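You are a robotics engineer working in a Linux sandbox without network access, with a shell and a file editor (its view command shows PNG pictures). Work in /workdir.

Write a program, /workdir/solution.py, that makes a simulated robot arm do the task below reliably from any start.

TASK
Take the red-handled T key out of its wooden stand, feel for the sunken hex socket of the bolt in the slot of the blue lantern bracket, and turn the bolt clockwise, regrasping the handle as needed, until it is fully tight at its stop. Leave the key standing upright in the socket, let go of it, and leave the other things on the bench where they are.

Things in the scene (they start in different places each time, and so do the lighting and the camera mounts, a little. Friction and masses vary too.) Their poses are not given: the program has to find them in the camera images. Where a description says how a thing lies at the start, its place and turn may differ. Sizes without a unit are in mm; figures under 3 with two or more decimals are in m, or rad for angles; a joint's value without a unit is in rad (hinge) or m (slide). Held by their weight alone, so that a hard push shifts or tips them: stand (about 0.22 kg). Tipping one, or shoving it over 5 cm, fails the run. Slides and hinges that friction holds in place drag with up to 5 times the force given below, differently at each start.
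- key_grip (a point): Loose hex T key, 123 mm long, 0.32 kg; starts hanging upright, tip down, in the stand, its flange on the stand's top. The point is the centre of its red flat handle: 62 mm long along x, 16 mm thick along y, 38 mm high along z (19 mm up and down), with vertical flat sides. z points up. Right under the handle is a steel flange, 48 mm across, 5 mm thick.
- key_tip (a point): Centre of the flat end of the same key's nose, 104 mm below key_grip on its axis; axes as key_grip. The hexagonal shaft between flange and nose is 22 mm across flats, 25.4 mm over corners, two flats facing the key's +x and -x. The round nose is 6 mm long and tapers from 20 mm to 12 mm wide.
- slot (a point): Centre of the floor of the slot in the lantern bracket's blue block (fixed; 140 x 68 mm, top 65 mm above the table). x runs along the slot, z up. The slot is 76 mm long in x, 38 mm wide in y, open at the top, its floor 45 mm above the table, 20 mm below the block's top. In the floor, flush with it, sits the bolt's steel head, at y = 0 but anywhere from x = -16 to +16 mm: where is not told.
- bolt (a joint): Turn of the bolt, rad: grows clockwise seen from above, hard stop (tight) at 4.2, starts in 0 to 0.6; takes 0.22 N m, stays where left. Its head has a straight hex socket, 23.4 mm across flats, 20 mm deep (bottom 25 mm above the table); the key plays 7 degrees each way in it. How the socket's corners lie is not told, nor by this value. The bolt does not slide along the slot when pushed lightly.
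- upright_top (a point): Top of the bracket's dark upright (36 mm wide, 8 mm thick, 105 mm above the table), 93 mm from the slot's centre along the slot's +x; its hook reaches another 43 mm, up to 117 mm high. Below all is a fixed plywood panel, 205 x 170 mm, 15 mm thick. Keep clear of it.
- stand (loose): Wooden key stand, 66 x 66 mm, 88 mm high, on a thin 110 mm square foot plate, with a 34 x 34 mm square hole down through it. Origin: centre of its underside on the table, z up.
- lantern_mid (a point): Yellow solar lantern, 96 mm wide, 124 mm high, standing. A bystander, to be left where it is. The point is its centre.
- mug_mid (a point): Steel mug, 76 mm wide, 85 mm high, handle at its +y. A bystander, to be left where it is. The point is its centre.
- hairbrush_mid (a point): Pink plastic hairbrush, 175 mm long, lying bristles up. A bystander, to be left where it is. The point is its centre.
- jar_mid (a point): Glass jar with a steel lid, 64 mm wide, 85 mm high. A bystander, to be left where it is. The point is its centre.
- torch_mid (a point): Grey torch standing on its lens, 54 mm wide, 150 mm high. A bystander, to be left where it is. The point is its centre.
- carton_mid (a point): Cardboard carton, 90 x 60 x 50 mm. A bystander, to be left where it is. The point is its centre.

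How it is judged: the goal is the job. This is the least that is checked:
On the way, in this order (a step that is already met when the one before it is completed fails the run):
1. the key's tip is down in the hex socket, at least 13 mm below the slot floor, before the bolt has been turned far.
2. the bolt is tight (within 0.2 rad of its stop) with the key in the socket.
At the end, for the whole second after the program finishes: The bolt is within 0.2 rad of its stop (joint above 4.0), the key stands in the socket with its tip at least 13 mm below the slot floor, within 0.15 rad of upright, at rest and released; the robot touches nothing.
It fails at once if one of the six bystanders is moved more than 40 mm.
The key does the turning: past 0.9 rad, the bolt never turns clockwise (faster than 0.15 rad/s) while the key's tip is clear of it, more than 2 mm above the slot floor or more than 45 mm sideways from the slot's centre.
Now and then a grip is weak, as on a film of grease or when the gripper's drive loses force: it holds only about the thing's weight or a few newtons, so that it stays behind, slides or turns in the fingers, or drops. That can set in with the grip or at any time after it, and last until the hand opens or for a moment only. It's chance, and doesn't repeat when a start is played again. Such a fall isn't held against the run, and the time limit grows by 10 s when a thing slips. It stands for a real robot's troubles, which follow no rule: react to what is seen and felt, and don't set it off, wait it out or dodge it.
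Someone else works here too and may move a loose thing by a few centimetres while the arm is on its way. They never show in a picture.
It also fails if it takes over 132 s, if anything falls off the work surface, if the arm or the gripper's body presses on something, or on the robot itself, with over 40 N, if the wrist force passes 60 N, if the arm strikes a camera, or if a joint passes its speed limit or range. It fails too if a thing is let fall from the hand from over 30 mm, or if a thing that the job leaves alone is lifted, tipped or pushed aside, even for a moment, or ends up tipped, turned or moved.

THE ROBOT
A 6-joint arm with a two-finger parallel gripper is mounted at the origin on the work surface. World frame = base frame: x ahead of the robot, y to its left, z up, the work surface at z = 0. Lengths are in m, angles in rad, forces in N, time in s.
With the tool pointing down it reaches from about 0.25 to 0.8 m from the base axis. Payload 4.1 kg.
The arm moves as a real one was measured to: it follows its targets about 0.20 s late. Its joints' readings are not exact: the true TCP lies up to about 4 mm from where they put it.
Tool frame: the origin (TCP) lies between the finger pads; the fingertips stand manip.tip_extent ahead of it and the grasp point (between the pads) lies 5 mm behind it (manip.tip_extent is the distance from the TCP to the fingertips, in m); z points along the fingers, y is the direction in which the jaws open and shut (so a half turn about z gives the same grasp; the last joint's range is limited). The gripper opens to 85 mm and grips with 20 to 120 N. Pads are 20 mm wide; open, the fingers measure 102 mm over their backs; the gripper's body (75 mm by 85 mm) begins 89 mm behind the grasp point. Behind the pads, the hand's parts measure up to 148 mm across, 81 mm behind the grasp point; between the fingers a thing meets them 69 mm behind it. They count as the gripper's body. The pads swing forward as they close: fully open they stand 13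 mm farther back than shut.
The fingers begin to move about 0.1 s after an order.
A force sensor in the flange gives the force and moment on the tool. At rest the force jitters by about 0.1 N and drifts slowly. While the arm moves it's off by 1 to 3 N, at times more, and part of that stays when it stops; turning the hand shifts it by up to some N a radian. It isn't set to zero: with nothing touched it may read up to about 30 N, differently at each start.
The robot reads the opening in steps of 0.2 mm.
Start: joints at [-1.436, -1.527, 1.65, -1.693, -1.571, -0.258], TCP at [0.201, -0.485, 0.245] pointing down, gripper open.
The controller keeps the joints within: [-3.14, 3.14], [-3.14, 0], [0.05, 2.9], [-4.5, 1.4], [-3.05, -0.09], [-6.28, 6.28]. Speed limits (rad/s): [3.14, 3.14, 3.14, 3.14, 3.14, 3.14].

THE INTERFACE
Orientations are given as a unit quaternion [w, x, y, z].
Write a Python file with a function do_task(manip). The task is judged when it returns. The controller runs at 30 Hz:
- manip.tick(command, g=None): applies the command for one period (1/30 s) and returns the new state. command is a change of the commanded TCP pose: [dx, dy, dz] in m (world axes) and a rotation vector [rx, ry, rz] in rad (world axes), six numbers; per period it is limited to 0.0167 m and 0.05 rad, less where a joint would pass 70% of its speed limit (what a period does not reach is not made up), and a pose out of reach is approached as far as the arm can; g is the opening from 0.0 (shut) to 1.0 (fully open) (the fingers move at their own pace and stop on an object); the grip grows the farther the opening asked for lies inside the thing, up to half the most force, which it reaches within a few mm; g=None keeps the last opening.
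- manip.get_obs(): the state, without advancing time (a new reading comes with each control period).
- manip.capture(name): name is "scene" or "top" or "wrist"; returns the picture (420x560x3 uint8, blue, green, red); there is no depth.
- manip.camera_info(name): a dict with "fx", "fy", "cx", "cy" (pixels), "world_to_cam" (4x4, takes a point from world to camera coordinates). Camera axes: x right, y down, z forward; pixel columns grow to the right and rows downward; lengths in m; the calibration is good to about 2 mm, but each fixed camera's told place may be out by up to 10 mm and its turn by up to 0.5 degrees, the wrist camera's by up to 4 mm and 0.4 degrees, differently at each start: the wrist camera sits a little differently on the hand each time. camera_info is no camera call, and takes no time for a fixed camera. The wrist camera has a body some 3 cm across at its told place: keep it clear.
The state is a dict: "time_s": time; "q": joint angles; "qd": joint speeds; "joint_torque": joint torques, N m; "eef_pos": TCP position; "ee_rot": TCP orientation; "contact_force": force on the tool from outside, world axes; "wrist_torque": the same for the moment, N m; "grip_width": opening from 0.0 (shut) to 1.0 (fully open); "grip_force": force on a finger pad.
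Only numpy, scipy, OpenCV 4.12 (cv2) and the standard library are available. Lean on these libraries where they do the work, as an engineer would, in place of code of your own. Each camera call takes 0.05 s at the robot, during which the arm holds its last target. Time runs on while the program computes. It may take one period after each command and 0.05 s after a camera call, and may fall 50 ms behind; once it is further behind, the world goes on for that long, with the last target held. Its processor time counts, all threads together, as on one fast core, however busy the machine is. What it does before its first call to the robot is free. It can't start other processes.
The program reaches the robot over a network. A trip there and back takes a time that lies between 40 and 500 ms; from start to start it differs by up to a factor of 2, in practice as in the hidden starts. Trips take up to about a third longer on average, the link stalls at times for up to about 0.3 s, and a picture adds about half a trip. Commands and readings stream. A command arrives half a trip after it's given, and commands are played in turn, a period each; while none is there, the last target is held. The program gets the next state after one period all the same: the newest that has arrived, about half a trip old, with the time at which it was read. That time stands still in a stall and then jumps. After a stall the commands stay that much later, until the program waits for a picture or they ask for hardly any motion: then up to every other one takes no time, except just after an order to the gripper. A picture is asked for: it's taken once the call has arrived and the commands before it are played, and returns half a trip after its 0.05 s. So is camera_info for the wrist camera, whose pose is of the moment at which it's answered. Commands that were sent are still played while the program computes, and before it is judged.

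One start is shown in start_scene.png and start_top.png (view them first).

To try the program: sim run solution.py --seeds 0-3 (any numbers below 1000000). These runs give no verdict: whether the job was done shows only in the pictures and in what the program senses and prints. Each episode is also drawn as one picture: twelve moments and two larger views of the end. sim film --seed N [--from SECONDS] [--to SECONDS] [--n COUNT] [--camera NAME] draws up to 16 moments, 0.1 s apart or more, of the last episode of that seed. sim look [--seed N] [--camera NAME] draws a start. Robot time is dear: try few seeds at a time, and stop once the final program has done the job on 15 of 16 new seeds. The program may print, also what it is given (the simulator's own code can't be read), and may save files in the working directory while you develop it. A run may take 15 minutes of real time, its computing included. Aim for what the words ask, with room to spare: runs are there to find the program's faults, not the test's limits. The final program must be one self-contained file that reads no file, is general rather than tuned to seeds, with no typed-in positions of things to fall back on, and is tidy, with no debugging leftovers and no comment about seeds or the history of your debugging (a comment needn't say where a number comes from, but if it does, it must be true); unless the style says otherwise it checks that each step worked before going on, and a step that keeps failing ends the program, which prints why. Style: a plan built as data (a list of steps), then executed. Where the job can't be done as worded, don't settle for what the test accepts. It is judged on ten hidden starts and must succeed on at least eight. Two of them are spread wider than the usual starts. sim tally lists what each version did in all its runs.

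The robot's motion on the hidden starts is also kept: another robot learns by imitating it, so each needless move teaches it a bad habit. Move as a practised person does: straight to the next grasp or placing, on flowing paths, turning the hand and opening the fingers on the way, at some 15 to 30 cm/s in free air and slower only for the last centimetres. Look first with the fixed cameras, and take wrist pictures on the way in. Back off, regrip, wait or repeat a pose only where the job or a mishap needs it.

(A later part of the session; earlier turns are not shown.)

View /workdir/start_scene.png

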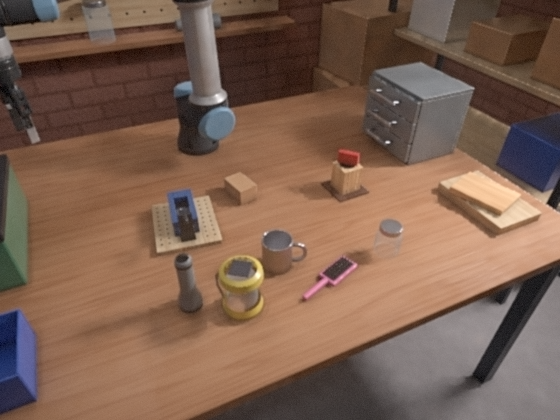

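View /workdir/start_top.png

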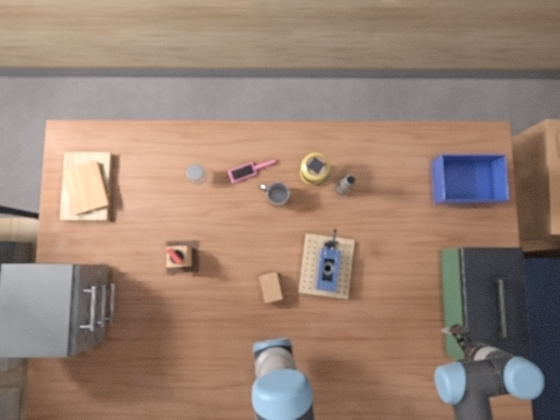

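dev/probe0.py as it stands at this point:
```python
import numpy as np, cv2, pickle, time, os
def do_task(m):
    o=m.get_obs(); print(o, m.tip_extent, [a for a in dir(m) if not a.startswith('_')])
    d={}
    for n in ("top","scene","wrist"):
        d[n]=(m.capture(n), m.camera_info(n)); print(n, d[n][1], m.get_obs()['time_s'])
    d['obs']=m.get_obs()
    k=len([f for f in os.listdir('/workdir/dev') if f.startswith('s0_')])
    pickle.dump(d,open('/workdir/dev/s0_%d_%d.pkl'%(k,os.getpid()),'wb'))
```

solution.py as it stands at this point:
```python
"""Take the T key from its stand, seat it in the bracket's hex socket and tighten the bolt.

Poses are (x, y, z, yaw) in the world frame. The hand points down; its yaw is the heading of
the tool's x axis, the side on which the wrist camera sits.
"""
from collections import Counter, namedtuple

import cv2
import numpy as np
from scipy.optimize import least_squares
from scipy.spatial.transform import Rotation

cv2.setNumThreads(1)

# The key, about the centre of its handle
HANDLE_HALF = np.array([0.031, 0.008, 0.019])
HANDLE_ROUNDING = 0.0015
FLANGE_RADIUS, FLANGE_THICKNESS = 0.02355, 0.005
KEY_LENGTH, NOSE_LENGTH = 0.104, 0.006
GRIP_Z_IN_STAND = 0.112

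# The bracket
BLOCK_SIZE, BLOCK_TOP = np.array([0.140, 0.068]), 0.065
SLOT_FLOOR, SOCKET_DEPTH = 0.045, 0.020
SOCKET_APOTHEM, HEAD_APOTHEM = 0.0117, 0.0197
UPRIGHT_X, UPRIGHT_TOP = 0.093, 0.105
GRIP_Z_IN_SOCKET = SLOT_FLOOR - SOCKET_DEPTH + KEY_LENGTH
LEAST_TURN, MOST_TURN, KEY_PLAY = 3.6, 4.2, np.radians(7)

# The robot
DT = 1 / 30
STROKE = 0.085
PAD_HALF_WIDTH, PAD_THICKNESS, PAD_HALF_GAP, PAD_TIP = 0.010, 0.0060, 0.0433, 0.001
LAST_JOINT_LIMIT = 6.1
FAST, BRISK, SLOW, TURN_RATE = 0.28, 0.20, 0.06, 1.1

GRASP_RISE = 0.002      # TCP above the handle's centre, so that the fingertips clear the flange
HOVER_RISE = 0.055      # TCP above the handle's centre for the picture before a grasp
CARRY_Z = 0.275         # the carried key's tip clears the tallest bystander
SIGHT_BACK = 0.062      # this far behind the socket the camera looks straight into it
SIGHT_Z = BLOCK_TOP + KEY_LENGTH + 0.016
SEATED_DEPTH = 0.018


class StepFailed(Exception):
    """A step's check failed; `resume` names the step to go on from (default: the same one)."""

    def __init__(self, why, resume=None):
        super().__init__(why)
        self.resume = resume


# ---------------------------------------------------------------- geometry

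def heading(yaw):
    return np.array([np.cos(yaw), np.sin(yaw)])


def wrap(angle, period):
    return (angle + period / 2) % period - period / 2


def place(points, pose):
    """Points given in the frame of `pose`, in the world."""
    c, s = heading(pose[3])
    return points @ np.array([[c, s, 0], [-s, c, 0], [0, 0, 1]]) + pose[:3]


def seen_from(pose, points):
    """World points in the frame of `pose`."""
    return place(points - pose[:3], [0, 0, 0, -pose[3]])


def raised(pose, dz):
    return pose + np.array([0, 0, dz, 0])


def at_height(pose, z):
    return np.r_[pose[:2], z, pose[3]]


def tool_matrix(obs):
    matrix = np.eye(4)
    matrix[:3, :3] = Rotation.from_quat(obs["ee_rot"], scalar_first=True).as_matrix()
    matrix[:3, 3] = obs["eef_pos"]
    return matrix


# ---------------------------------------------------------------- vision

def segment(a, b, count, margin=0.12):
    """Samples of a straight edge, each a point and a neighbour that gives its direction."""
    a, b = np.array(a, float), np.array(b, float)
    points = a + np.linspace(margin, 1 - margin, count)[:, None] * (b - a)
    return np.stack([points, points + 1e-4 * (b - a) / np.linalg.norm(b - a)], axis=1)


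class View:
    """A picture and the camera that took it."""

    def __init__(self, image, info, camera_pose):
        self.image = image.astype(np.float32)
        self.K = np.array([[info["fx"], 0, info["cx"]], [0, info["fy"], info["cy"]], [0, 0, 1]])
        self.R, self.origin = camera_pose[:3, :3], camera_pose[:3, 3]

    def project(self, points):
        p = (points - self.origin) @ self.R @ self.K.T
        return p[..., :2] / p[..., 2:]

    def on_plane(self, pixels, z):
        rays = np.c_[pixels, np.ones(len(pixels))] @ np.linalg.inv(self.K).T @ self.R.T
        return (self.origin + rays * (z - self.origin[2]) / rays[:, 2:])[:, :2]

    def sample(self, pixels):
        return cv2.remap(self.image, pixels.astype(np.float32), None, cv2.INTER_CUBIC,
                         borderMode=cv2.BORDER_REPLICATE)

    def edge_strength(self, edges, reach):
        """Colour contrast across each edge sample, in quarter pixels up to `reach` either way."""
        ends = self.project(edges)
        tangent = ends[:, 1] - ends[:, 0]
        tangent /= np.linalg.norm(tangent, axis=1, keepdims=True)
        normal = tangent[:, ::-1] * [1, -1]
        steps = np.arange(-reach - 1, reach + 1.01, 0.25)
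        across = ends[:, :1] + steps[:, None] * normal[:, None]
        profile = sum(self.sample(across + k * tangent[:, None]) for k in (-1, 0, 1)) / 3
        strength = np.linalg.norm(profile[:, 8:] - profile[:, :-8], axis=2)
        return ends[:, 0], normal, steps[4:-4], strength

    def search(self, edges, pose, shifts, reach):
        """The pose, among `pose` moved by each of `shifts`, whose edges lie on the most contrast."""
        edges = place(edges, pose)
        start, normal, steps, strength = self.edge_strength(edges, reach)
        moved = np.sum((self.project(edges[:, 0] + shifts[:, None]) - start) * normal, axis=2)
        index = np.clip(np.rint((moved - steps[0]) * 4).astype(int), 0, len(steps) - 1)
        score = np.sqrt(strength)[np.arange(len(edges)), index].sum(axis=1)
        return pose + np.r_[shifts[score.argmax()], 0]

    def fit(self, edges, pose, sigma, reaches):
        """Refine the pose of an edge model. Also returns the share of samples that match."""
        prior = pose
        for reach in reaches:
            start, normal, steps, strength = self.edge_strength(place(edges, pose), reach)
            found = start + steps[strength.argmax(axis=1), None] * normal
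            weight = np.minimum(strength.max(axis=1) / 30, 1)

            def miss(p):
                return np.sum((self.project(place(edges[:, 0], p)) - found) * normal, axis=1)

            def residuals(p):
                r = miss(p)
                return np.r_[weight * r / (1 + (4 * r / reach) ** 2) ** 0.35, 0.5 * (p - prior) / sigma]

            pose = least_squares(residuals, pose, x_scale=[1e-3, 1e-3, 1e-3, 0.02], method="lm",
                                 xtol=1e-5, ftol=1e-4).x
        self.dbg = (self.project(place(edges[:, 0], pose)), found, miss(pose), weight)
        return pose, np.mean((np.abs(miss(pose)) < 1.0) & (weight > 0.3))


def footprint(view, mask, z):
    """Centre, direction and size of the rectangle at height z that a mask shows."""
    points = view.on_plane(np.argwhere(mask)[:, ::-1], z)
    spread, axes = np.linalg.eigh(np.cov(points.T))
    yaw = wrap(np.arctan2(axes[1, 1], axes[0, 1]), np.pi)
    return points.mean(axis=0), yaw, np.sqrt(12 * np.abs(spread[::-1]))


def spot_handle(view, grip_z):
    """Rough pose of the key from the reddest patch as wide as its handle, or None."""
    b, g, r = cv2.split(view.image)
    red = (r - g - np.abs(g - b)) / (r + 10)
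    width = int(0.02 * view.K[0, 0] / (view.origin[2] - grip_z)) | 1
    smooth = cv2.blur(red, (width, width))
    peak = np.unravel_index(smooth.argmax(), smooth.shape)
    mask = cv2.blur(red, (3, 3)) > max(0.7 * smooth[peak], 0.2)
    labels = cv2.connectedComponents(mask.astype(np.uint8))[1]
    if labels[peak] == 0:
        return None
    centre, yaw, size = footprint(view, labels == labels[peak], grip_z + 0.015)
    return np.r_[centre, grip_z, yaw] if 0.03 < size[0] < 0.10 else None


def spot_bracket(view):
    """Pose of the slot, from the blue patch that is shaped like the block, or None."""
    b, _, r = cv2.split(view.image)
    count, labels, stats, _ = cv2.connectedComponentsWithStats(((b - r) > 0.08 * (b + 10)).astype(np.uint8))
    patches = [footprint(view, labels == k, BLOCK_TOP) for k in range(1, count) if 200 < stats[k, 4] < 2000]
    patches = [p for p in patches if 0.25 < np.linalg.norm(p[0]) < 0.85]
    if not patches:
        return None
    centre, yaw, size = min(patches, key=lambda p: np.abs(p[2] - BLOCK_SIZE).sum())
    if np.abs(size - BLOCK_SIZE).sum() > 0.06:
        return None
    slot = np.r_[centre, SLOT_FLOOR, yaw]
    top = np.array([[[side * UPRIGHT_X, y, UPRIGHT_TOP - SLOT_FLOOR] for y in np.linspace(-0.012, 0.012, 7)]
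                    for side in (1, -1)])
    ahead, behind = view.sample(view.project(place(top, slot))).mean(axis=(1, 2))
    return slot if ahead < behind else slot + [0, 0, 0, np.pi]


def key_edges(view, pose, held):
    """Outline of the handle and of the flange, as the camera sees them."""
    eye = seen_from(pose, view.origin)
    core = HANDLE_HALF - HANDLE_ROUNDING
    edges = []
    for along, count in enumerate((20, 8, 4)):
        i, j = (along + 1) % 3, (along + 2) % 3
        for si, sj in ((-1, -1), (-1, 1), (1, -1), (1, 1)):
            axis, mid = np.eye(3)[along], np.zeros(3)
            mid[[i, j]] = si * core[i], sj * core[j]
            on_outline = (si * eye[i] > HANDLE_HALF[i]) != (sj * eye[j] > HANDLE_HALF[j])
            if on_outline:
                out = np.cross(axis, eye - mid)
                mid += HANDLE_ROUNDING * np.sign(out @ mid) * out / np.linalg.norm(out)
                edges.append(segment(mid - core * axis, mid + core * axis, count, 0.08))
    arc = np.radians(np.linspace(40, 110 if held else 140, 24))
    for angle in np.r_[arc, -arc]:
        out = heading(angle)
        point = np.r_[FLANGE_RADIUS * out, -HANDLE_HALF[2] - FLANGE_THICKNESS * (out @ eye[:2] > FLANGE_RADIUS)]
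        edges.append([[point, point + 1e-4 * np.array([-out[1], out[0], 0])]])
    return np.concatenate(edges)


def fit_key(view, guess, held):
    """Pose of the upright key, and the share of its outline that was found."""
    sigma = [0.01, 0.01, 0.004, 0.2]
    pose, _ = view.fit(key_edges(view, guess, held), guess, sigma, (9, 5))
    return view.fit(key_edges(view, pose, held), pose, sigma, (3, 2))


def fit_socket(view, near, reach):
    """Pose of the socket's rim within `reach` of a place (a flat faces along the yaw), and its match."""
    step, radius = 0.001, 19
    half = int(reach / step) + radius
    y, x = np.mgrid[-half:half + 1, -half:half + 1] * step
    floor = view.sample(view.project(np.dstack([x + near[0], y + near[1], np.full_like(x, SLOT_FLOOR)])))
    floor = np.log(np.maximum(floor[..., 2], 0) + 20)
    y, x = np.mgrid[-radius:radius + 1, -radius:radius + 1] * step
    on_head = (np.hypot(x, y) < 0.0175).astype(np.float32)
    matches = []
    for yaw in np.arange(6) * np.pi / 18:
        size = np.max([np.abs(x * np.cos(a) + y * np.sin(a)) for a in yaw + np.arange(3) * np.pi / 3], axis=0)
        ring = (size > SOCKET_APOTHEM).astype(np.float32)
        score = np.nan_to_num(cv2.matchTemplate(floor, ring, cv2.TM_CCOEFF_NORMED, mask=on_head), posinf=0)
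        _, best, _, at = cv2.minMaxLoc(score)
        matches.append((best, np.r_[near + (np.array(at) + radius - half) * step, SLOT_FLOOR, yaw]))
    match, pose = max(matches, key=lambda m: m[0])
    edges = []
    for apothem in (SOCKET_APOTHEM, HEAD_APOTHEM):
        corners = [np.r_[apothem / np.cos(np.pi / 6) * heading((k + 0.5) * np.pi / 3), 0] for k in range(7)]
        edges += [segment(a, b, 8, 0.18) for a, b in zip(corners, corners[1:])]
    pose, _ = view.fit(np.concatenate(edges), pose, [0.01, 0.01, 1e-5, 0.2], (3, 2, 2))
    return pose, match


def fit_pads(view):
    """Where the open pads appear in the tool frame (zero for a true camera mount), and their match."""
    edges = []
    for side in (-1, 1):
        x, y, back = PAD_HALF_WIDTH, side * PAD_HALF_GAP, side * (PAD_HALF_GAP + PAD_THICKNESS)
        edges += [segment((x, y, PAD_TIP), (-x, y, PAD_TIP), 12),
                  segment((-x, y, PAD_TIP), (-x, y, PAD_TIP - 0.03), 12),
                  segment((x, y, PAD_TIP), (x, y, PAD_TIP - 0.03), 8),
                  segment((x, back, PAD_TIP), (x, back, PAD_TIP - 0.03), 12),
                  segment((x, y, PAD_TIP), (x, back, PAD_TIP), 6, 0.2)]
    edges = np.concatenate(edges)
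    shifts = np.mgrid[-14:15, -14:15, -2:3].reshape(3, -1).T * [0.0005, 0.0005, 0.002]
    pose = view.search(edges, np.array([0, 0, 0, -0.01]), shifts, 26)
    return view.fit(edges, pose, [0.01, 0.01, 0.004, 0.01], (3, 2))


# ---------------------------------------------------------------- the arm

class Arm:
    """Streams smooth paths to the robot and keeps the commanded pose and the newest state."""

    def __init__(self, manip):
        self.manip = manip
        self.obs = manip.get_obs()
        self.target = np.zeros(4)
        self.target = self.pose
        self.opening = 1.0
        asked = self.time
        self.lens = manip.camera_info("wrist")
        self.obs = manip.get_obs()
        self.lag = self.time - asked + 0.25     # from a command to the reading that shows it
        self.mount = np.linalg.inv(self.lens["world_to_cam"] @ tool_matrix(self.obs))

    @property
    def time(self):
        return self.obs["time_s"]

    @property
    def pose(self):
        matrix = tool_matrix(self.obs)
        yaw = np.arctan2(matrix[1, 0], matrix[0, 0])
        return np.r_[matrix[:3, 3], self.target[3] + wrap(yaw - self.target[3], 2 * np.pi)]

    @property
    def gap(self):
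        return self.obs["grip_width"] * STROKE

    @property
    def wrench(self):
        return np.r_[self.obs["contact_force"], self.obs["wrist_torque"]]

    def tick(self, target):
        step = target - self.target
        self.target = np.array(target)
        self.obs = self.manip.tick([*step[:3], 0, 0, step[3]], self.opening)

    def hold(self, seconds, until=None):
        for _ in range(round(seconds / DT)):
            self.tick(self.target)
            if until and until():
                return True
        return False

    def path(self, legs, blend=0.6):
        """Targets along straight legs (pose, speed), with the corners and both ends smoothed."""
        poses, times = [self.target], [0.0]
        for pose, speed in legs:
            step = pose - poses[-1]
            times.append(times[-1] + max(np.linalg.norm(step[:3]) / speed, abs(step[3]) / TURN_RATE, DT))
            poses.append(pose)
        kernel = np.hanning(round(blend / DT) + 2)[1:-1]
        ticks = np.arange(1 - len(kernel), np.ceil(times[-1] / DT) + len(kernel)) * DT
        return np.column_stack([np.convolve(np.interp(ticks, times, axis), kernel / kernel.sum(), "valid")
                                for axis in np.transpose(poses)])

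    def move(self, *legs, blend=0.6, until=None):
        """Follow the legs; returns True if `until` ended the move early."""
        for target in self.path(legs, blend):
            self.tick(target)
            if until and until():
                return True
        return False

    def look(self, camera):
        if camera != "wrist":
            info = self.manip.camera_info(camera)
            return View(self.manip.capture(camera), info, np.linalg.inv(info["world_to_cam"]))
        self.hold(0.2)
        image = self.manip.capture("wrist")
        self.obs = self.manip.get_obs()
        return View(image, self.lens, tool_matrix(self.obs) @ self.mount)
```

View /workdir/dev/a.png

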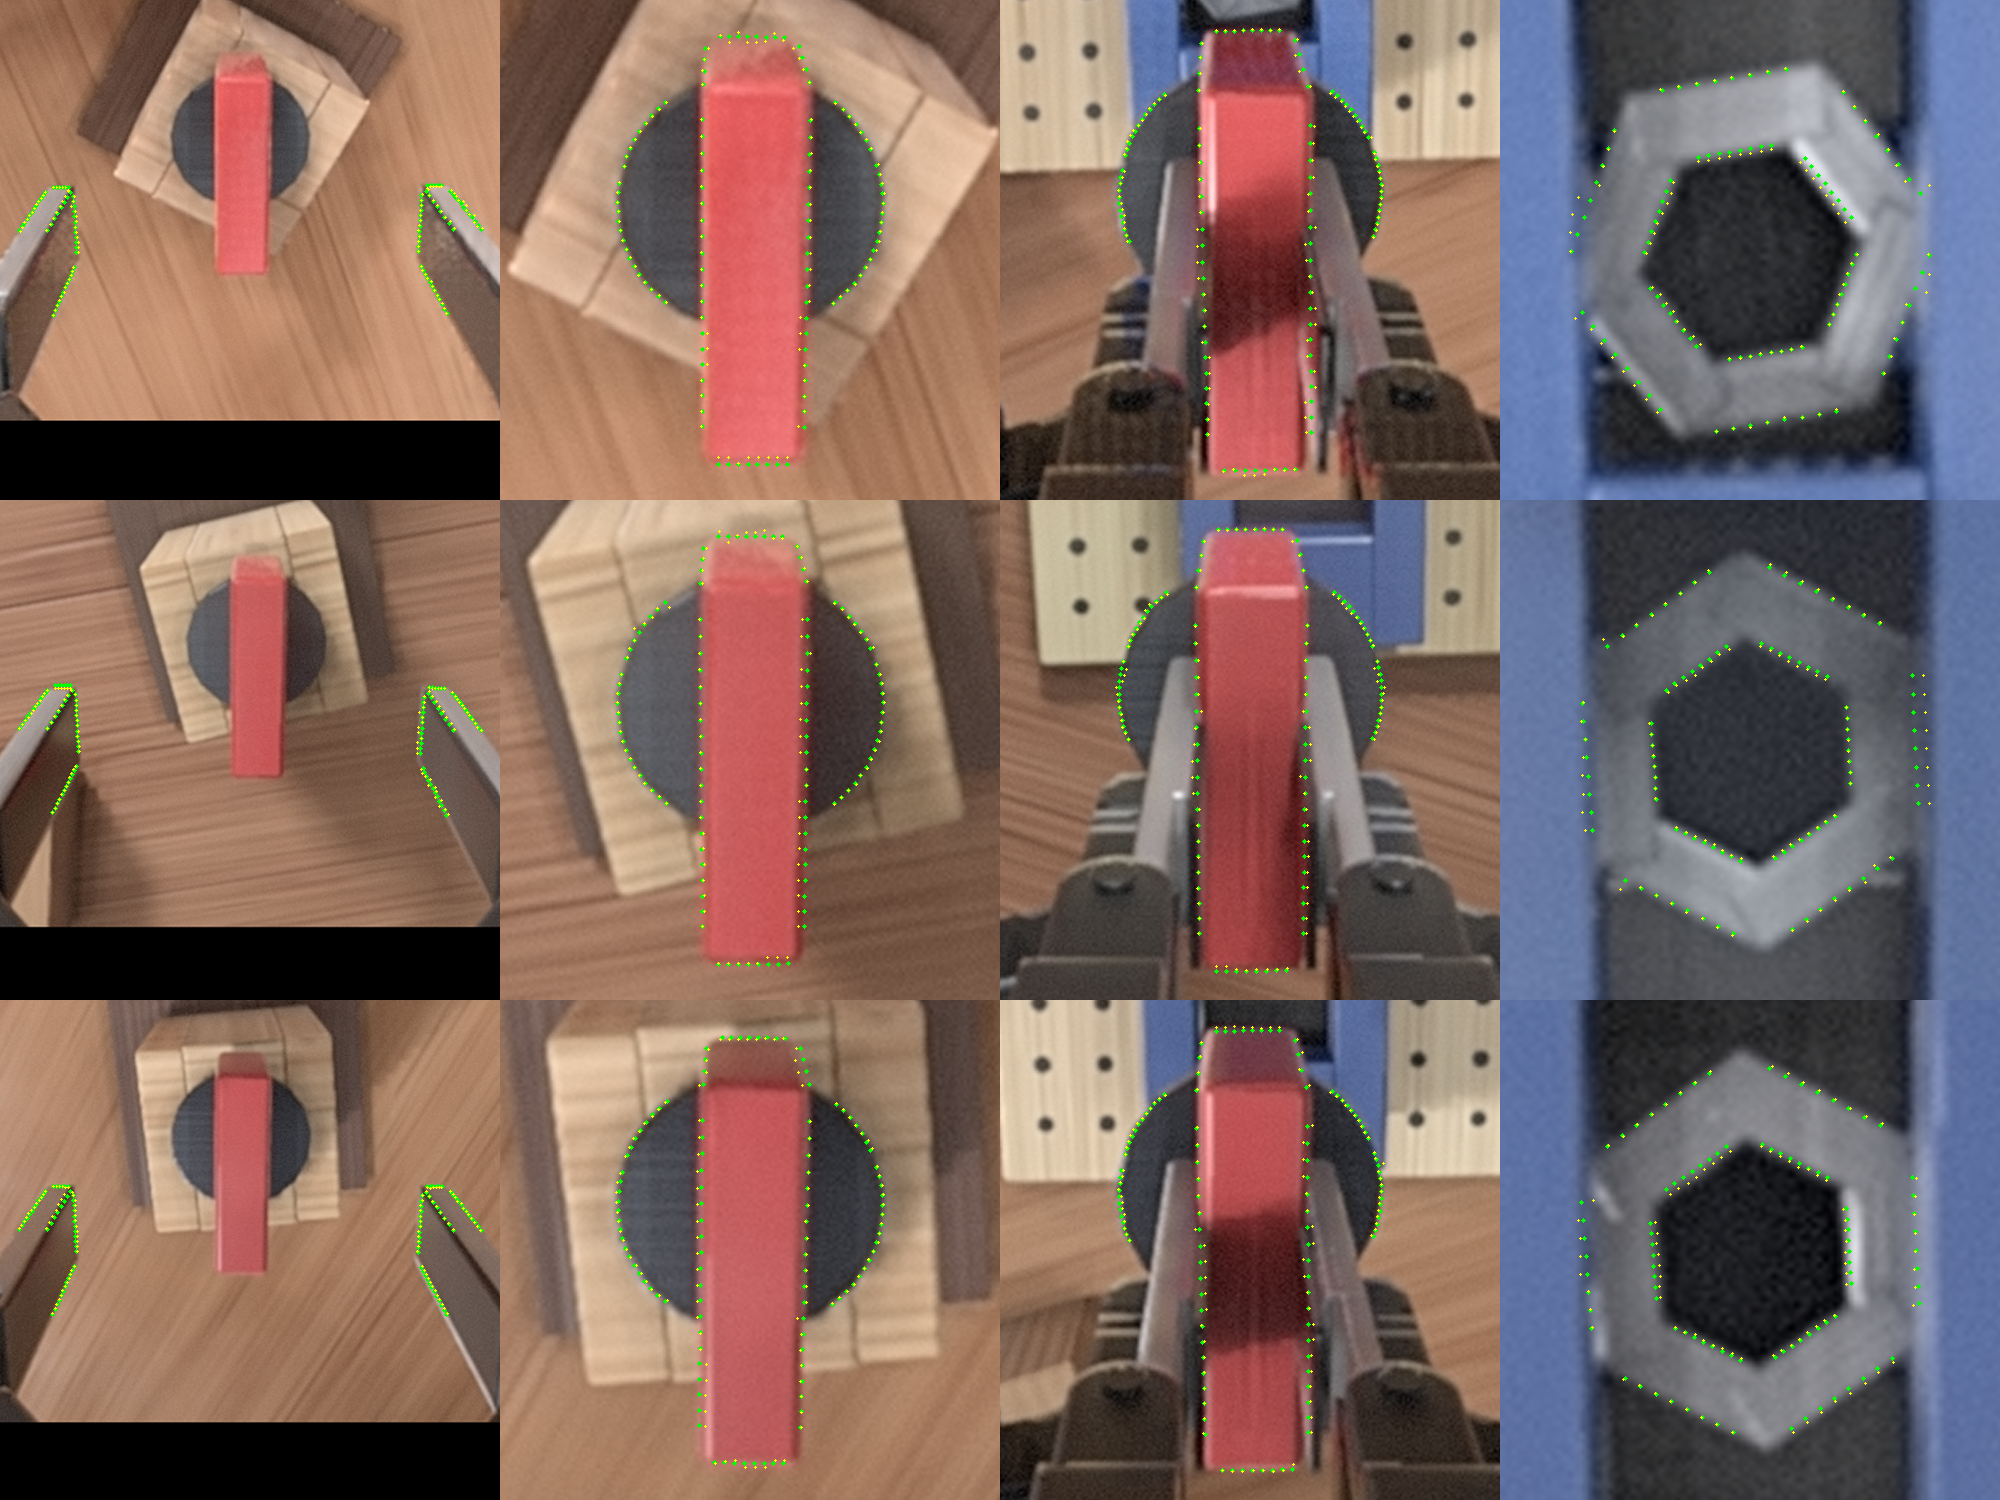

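```bash
cd /workdir; python3 - <<'E'
s=open('solution.py').read()
a=s.index("    top = np.array([[[side * UPRIGHT_X");b=s.index("def key_edges")
s=s[:a]+'''    ends = np.array([[[side * x, y, 0.02] for x in np.linspace(0.078, UPRIGHT_X, 4) for y in (-0.01, 0, 0.01)]
                     for side in (1, -1)])
    ahead, behind = view.sample(view.project(place(ends, slot))).mean(axis=1) @ [-1, 0, 1]
    return slot if ahead < behind else slot + [0, 0, 0, np.pi]     # the upright is grey, the wood warm


'''+s[b:]
s=s.replace("SIGHT_BACK = 0.062 ","SIGHT_BACK = 0.066 ")
s+='''

# ---------------------------------------------------------------- the steps

class Job:
    """What the steps know and hand on to each other."""

    def __init__(self, manip):
        self.arm = Arm(manip)
        self.key = self.slot = self.socket = None
        self.in_hand = None
        self.mount_checked = False
        self.turned = 0.0

    def key_lost(self):
        return self.arm.gap < 0.006

    def survey(self):
        view = self.arm.look("top")
        self.key, self.slot = spot_handle(view, GRIP_Z_IN_STAND), spot_bracket(view)
        if self.key is None or self.slot is None:
            raise StepFailed("the top camera does not show both the key and the bracket")
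        between = (2 * self.slot[3] + self.arm.target[3]) / 3
        self.key[3] = between + wrap(self.key[3] - between, np.pi)

    def approach(self):
        arm = self.arm
        hover = raised(self.key, HOVER_RISE)
        arm.move((at_height(hover + (arm.target - hover) * 0.1, 0.235), FAST), (hover, BRISK))

    def sight_key(self):
        arm = self.arm
        view = arm.look("wrist")
        if not self.mount_checked:
            pads, match = fit_pads(View(view.image, arm.lens, arm.mount))
            print("pads", pads * 1e3, match)
            if match > 0.5:
                arm.mount[:3, 3] -= pads[:3]
                self.mount_checked = True
                view = View(view.image, arm.lens, tool_matrix(arm.obs) @ arm.mount)
        guess = spot_handle(view, self.key[2])
        key, match = fit_key(view, guess, held=False)
        print("key", self.key, key, match)
        self.key = np.r_[key[:2], self.key[2], arm.target[3] + wrap(key[3] - arm.target[3], np.pi)]

    def grasp(self):
        arm = self.arm
        grip = raised(self.key, GRASP_RISE)
        arm.opening = 0.6
        arm.move((raised(self.key, 0.04), 0.12), (grip, 0.10), blend=0.4)
        arm.opening = 0.0
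        arm.hold(2.0, until=lambda: arm.obs["grip_force"] > 20)
        print("grip", arm.gap, arm.obs["grip_force"])

    def carry(self):
        arm = self.arm
        yaw = self.slot[3] + np.clip(arm.target[3] - self.slot[3], -0.5, 0.5)
        sight = np.r_[self.slot[:2] - SIGHT_BACK * heading(yaw), SIGHT_Z, yaw]
        if arm.move((at_height(arm.target, CARRY_Z), BRISK), (at_height(sight, CARRY_Z), FAST), (sight, BRISK),
                    until=self.key_lost):
            raise StepFailed("lost", "stop")

    def sight_socket(self):
        arm = self.arm
        view = arm.look("wrist")
        hand = arm.pose
        key, key_match = fit_key(view, raised(hand, -GRASP_RISE), held=True)
        self.socket, match = fit_socket(view, self.slot[:2], 0.04)
        self.in_hand = seen_from(hand, key[:3])
        self.sag = arm.target - hand
        print("held", self.in_hand * 1e3, key[3] - hand[3], key_match, "socket", self.socket, match, self.sag * 1e3)
        self.in_hand[2] = -GRASP_RISE
        self.twist = key[3] - hand[3]
        yaw = hand[3] + wrap(self.socket[3] - hand[3] + 0.013, np.pi / 3)
        if arm.obs["q"][5] + hand[3] - yaw + MOST_TURN + 0.5 > LAST_JOINT_LIMIT:
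            yaw += np.pi / 3
        self.socket[3] = yaw

    def hand_for(self, depth, yaw=None):
        yaw = self.socket[3] if yaw is None else yaw
        grip = np.r_[self.socket[:2], SLOT_FLOOR - depth + KEY_LENGTH, yaw]
        return np.r_[place(-self.in_hand, grip), yaw] + self.sag * [1, 1, 1, 0]

    def depth(self):
        return SLOT_FLOOR + KEY_LENGTH - self.arm.pose[2] - self.in_hand[2]

    def insert(self):
        arm = self.arm
        self.socket[:2] += ERR
        arm.move((self.hand_for(-0.030), 0.15), (self.hand_for(-0.002), SLOW), blend=0.5)
        arm.hold(arm.lag)
        zero = arm.wrench
        speed = 0.0025 / arm.lag
        if arm.move((self.hand_for(0.022), speed), blend=0.2, until=lambda: (arm.wrench - zero)[2] > 6):
            print("blocked", self.depth(), arm.wrench - zero)
            arm.hold(1.0)
            print("blocked", self.depth(), arm.wrench - zero)
            if self.depth() < 0.013:
                raise StepFailed("blocked", "stop")
        arm.hold(0.7)
        print("in", self.depth(), arm.wrench - zero)
        arm.move((self.hand_for(SEATED_DEPTH), SLOW), blend=0.2)
        self.zero = zero

    def tighten(self):
        arm = self.arm
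        yaw0 = arm.target[3]
        turn, rate, torques = 0.0, 0.0, []
        while turn < MOST_TURN + 0.6:
            want = TURN_RATE if turn < 3.2 else 0.12 / arm.lag
            rate += np.clip(want - rate, -1.5 * DT, 2 * DT)
            turn += rate * DT
            arm.tick(self.hand_for(SEATED_DEPTH, yaw0 - turn))
            done = yaw0 - arm.pose[3]
            torque = (arm.wrench - self.zero)[5]
            if 0.6 < done < 3.3:
                torques.append(torque)
            if done > 3.4 and torque > np.median(torques) + 0.5:
                break
        print("turned", turn, done, torque, np.median(torques))
        arm.hold(1.0)
        arm.move((self.hand_for(SEATED_DEPTH, yaw0 - done + 0.05), SLOW), blend=0.2)
        arm.hold(.7)

    def release(self):
        arm = self.arm
        arm.opening = 1.0
        arm.hold(0.5)
        arm.move((raised(arm.target, 0.07), BRISK), blend=0.4)
        view = arm.look("wrist")
        print(fit_key(view, spot_handle(view, GRIP_Z_IN_SOCKET), held=False))


ERR = 0
PLAN = [Job.survey, Job.approach, Job.sight_key, Job.grasp, Job.carry, Job.sight_socket, Job.insert,
        Job.tighten, Job.release]


def do_task(manip):
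    np.set_printoptions(precision=4, suppress=True)
    job = Job(manip)
    print("lag", job.arm.lag)
    for step in PLAN:
        manip.marks.append((step.__name__, len(manip.log)))
        step(job)
'''
open('solution.py','w').write(s)
E
cat > dev/run.py <<'E'
import sys,traceback
sys.path[:0]=['/workdir','/workdir/dev']
import solution,rec
def do_task(m):
    r=rec.Rec(m)
    try: solution.do_task(r)
    except Exception: traceback.print_exc(file=sys.stdout)
    r.save('a')
E
python3 dev/v6.py | tail -36 | awk '{print $0}' | cut -c30-75 | paste - - ; sim run dev/run.py --seeds 0-3
```

```text
2] [ 431.39 -152.92   45.    -22.95] [-17.29  	-9.5 ] [407.26 112.04  45.    19.1 ] [17.01  2
2] [ 572.26 -189.38   45.    -18.27] [ 2.7  0.	32.04] [391.05 259.39  45.     3.66] [ 2.08  3
1] [ 514.92 -133.85   45.    -17.34] [ 5.  1. 	66.11] [557.14 114.04  45.    -9.32] [-19.62  
5] [ 456.72 -249.27   45.     -5.61] [10.95  1	 1.7 ] [556.23 203.12  45.   -15.01] [-4.92  3
5] [ 471.02 -156.19   45.     12.87] [-11.    	35.16] [424.17 303.34  45.    11.58] [18.87 11
51] [ 437.34 -345.43   45.    -12.94] [ 4.81 -	34] [ 431.82 -279.84   45.    -20.63] [-7.9  -
-50.99] [581.37 130.7   45.   -15.61] [-7.78  	-43.31] [400.01 252.57  45.    -9.69] [-1.96  
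 56.52] [561.62 190.    45.    16.92] [ 9.27  	39] [ 603.63 -123.52   45.    -18.47] [13.34  
 12.09] [535.63 154.23  45.    -7.38] [ 4.9  6	06] [ 505.61 -167.73   45.     -7.36] [11.41  
  8.03] [587.74 186.8   45.   -18.17] [-25.04 	 -3.16] [367.81 297.79  45.   -21.  ] [ 1.1  6
 17.56] [430.96 197.29  45.     0.74] [-14.39 	96] [ 541.28 -238.22   45.    -19.46] [-11.14 
 25.23] [493.36 343.98  45.     5.83] [20.08 1	09] [ 479.39 -272.98   45.    -17.78] [-5.06  
-21.03] [389.6  277.87  45.    -0.13] [17.4   	68] [ 412.93 -224.85   45.     -4.01] [ 8.28  
02] [ 521.24 -266.93   45.      8.9 ] [-0.01  	 -2.66] [450.18 126.03  45.    -9.16] [ 8.1   
4 ] [554.4  -69.81  45.   -20.2 ] [-15.26   1.	87] [ 535.25 -121.25   45.     -8.97] [ 9.1   
41] [ 571.81 -277.25   45.      5.4 ] [-4.57 -	-20.09] [409.96 178.32  45.     0.18] [-10.55 
 47.14] [496.94 343.11  45.    -8.27] [ 8.86  	-41.65] [567.44 185.54  45.   -12.87] [-8.87  
29] [ 530.83 -245.65   45.      8.14] [-12.91 	 63.14] [510.67 132.77  45.    21.73] [-2.51  
seed 0: ran (16.8 s, 0.08 s of it while the program computed)
  peaks (forces smoothed over 0.04 s; joint_speed as a share of its limit): {'wrist_N': 29.46, 'joint_speed': 0.43}
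  printed:
    lag 0.375
    pads [ -1.6694   0.9411  -1.0265 -13.2034] 0.74
    key [ 0.4111  0.3431  0.112  -1.9185] [0.408  0.3421 0.1121 1.2362] 0.8392857142857143
    grip 0.012813700234192038 61.814836263656616
    held [-0.2835 -0.3168 -4.1952] 0.006430173786014626 0.5892857142857143 socket [ 0.417  -0.1478  0.045   0.8041] 0.8980187773704529 [ 0.1602 -0.1162  0.09    0.0392]
    blocked 0.005540812892281697 [-1.658   0.2637  7.518   0.1828  0.3022  0.0009]
    blocked 0.00899205660798774 [-1.554  -1.3085 -0.0021 -0.1854  0.5264 -0.0132]
    Traceback (most recent call last):
      File "/workdir/dev/run.py", line 6, in do_task
        try: solution.do_task(r)
             ~~~~~~~~~~~~~~~~^^^
      File "/workdir/solution.py", line 491, in do_task
        step(job)
        ~~~~^^^^^
      File "/workdir/solution.py", line 445, in insert
        raise StepFailed("blocked", "stop")
    solution.StepFailed: blocked
    /workdir/dev/runs/a_76_240.pkl
seed 1: ran (16.19 s, 0.07 s of it while the program computed)
  peaks (forces smoothed over 0.04 s; joint_speed as a share of its limit): {'wrist_N': 39.46, 'joint_speed': 0.18}
  printed:
    lag 0.4083
    pads [-1.5706 -2.3488 -2.656  -3.0671] 0.68
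    key [ 0.5404 -0.2321  0.112  -0.1778] [ 0.5496 -0.2502  0.1089 -0.1709] 0.6964285714285714
    grip 0.012813700234192038 62.249404191970825
    held [-0.8923 -0.0893 -5.1986] 0.00838510260456976 0.7142857142857143 socket [ 0.4206  0.0979  0.045  -0.1049] 0.8645445108413696 [ 0.166  -0.0197  0.062  -0.0343]
    blocked 0.005321918140601482 [-0.6336  0.5232  7.2339  0.0808  0.2706  0.0221]
    blocked 0.006715546726966086 [-6.5997  0.3644 42.0403  0.3224  2.2326  0.0558]
    Traceback (most recent call last):
      File "/workdir/dev/run.py", line 6, in do_task
        try: solution.do_task(r)
             ~~~~~~~~~~~~~~~~^^^
      File "/workdir/solution.py", line 491, in do_task
        step(job)
        ~~~~^^^^^
      File "/workdir/solution.py", line 445, in insert
        raise StepFailed("blocked", "stop")
    solution.StepFailed: blocked
    /workdir/dev/runs/a_21_62.pkl
seed 2: ran (18.1 s, 0.07 s of it while the program computed)
  peaks (forces smoothed over 0.04 s; joint_speed as a share of its limit): {'wrist_N': 25.71, 'joint_speed': 0.25}
  printed:
    lag 0.5083
    pads [-2.8526  0.8622 -1.8025 -3.9384] 0.8
    key [ 0.4987  0.176   0.112  -1.1318] [ 0.495   0.1737  0.1072 -1.0717] 0.7946428571428571
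    grip 0.012813700234192038 62.56035717155676
    held [-0.1221 -0.3318 -7.1171] 0.021538570633282905 0.6964285714285714 socket [ 0.5623 -0.1634  0.045   0.2786] 0.8795740008354187 [ 0.2347 -0.1032  0.2198 -0.0408]
    blocked 0.005867172227619675 [-0.7112  1.3086  7.2046  0.1606  0.3042  0.0075]
    blocked 0.007191887692858138 [-4.806   2.9001 29.5932  0.7869  1.5687 -0.0339]
    Traceback (most recent call last):
      File "/workdir/dev/run.py", line 6, in do_task
        try: solution.do_task(r)
             ~~~~~~~~~~~~~~~~^^^
      File "/workdir/solution.py", line 491, in do_task
        step(job)
        ~~~~^^^^^
      File "/workdir/solution.py", line 445, in insert
        raise StepFailed("blocked", "stop")
    solution.StepFailed: blocked
    /workdir/dev/runs/a_6_206.pkl
seed 3: ran (16.22 s, 0.07 s of it while the program computed)
  peaks (forces smoothed over 0.04 s; joint_speed as a share of its limit): {'wrist_N': 31.58, 'joint_speed': 0.23}
  printed:
    lag 0.3917
    pads [ 0.0714  0.3136 -3.8103 -2.3942] 0.8
    key [ 0.5297 -0.2792  0.112  -0.5477] [ 0.5299 -0.2736  0.1092 -0.4805] 0.8214285714285714
    grip 0.013438758782201406 49.78236794471741
    held [-0.2339 -0.1702 -5.0847] 0.016282841414131 0.7232142857142857 socket [0.3674 0.2622 0.045  0.7818] 0.887613832950592 [0.1803 0.0653 0.027  0.0045]
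    blocked 0.005471485425997484 [ 0.0001  0.3011  6.1278 -0.056   0.1808  0.0052]
    blocked 0.006755506028869316 [-4.966  -2.2653 34.5851 -0.7067  1.7021  0.0177]
    Traceback (most recent call last):
      File "/workdir/dev/run.py", line 6, in do_task
        try: solution.do_task(r)
             ~~~~~~~~~~~~~~~~^^^
      File "/workdir/solution.py", line 491, in do_task
        step(job)
        ~~~~^^^^^
      File "/workdir/solution.py", line 445, in insert
        raise StepFailed("blocked", "stop")
    solution.StepFailed: blocked
    /workdir/dev/runs/a_68_8.pkl
seed 0 drawn, picture: /workdir/pics/film_11_0.png
seed 1 drawn, picture: /workdir/pics/film_11_1.png
seed 2 drawn, picture: /workdir/pics/film_11_2.png
seed 3 drawn, picture: /workdir/pics/film_11_3.png
4 run
```

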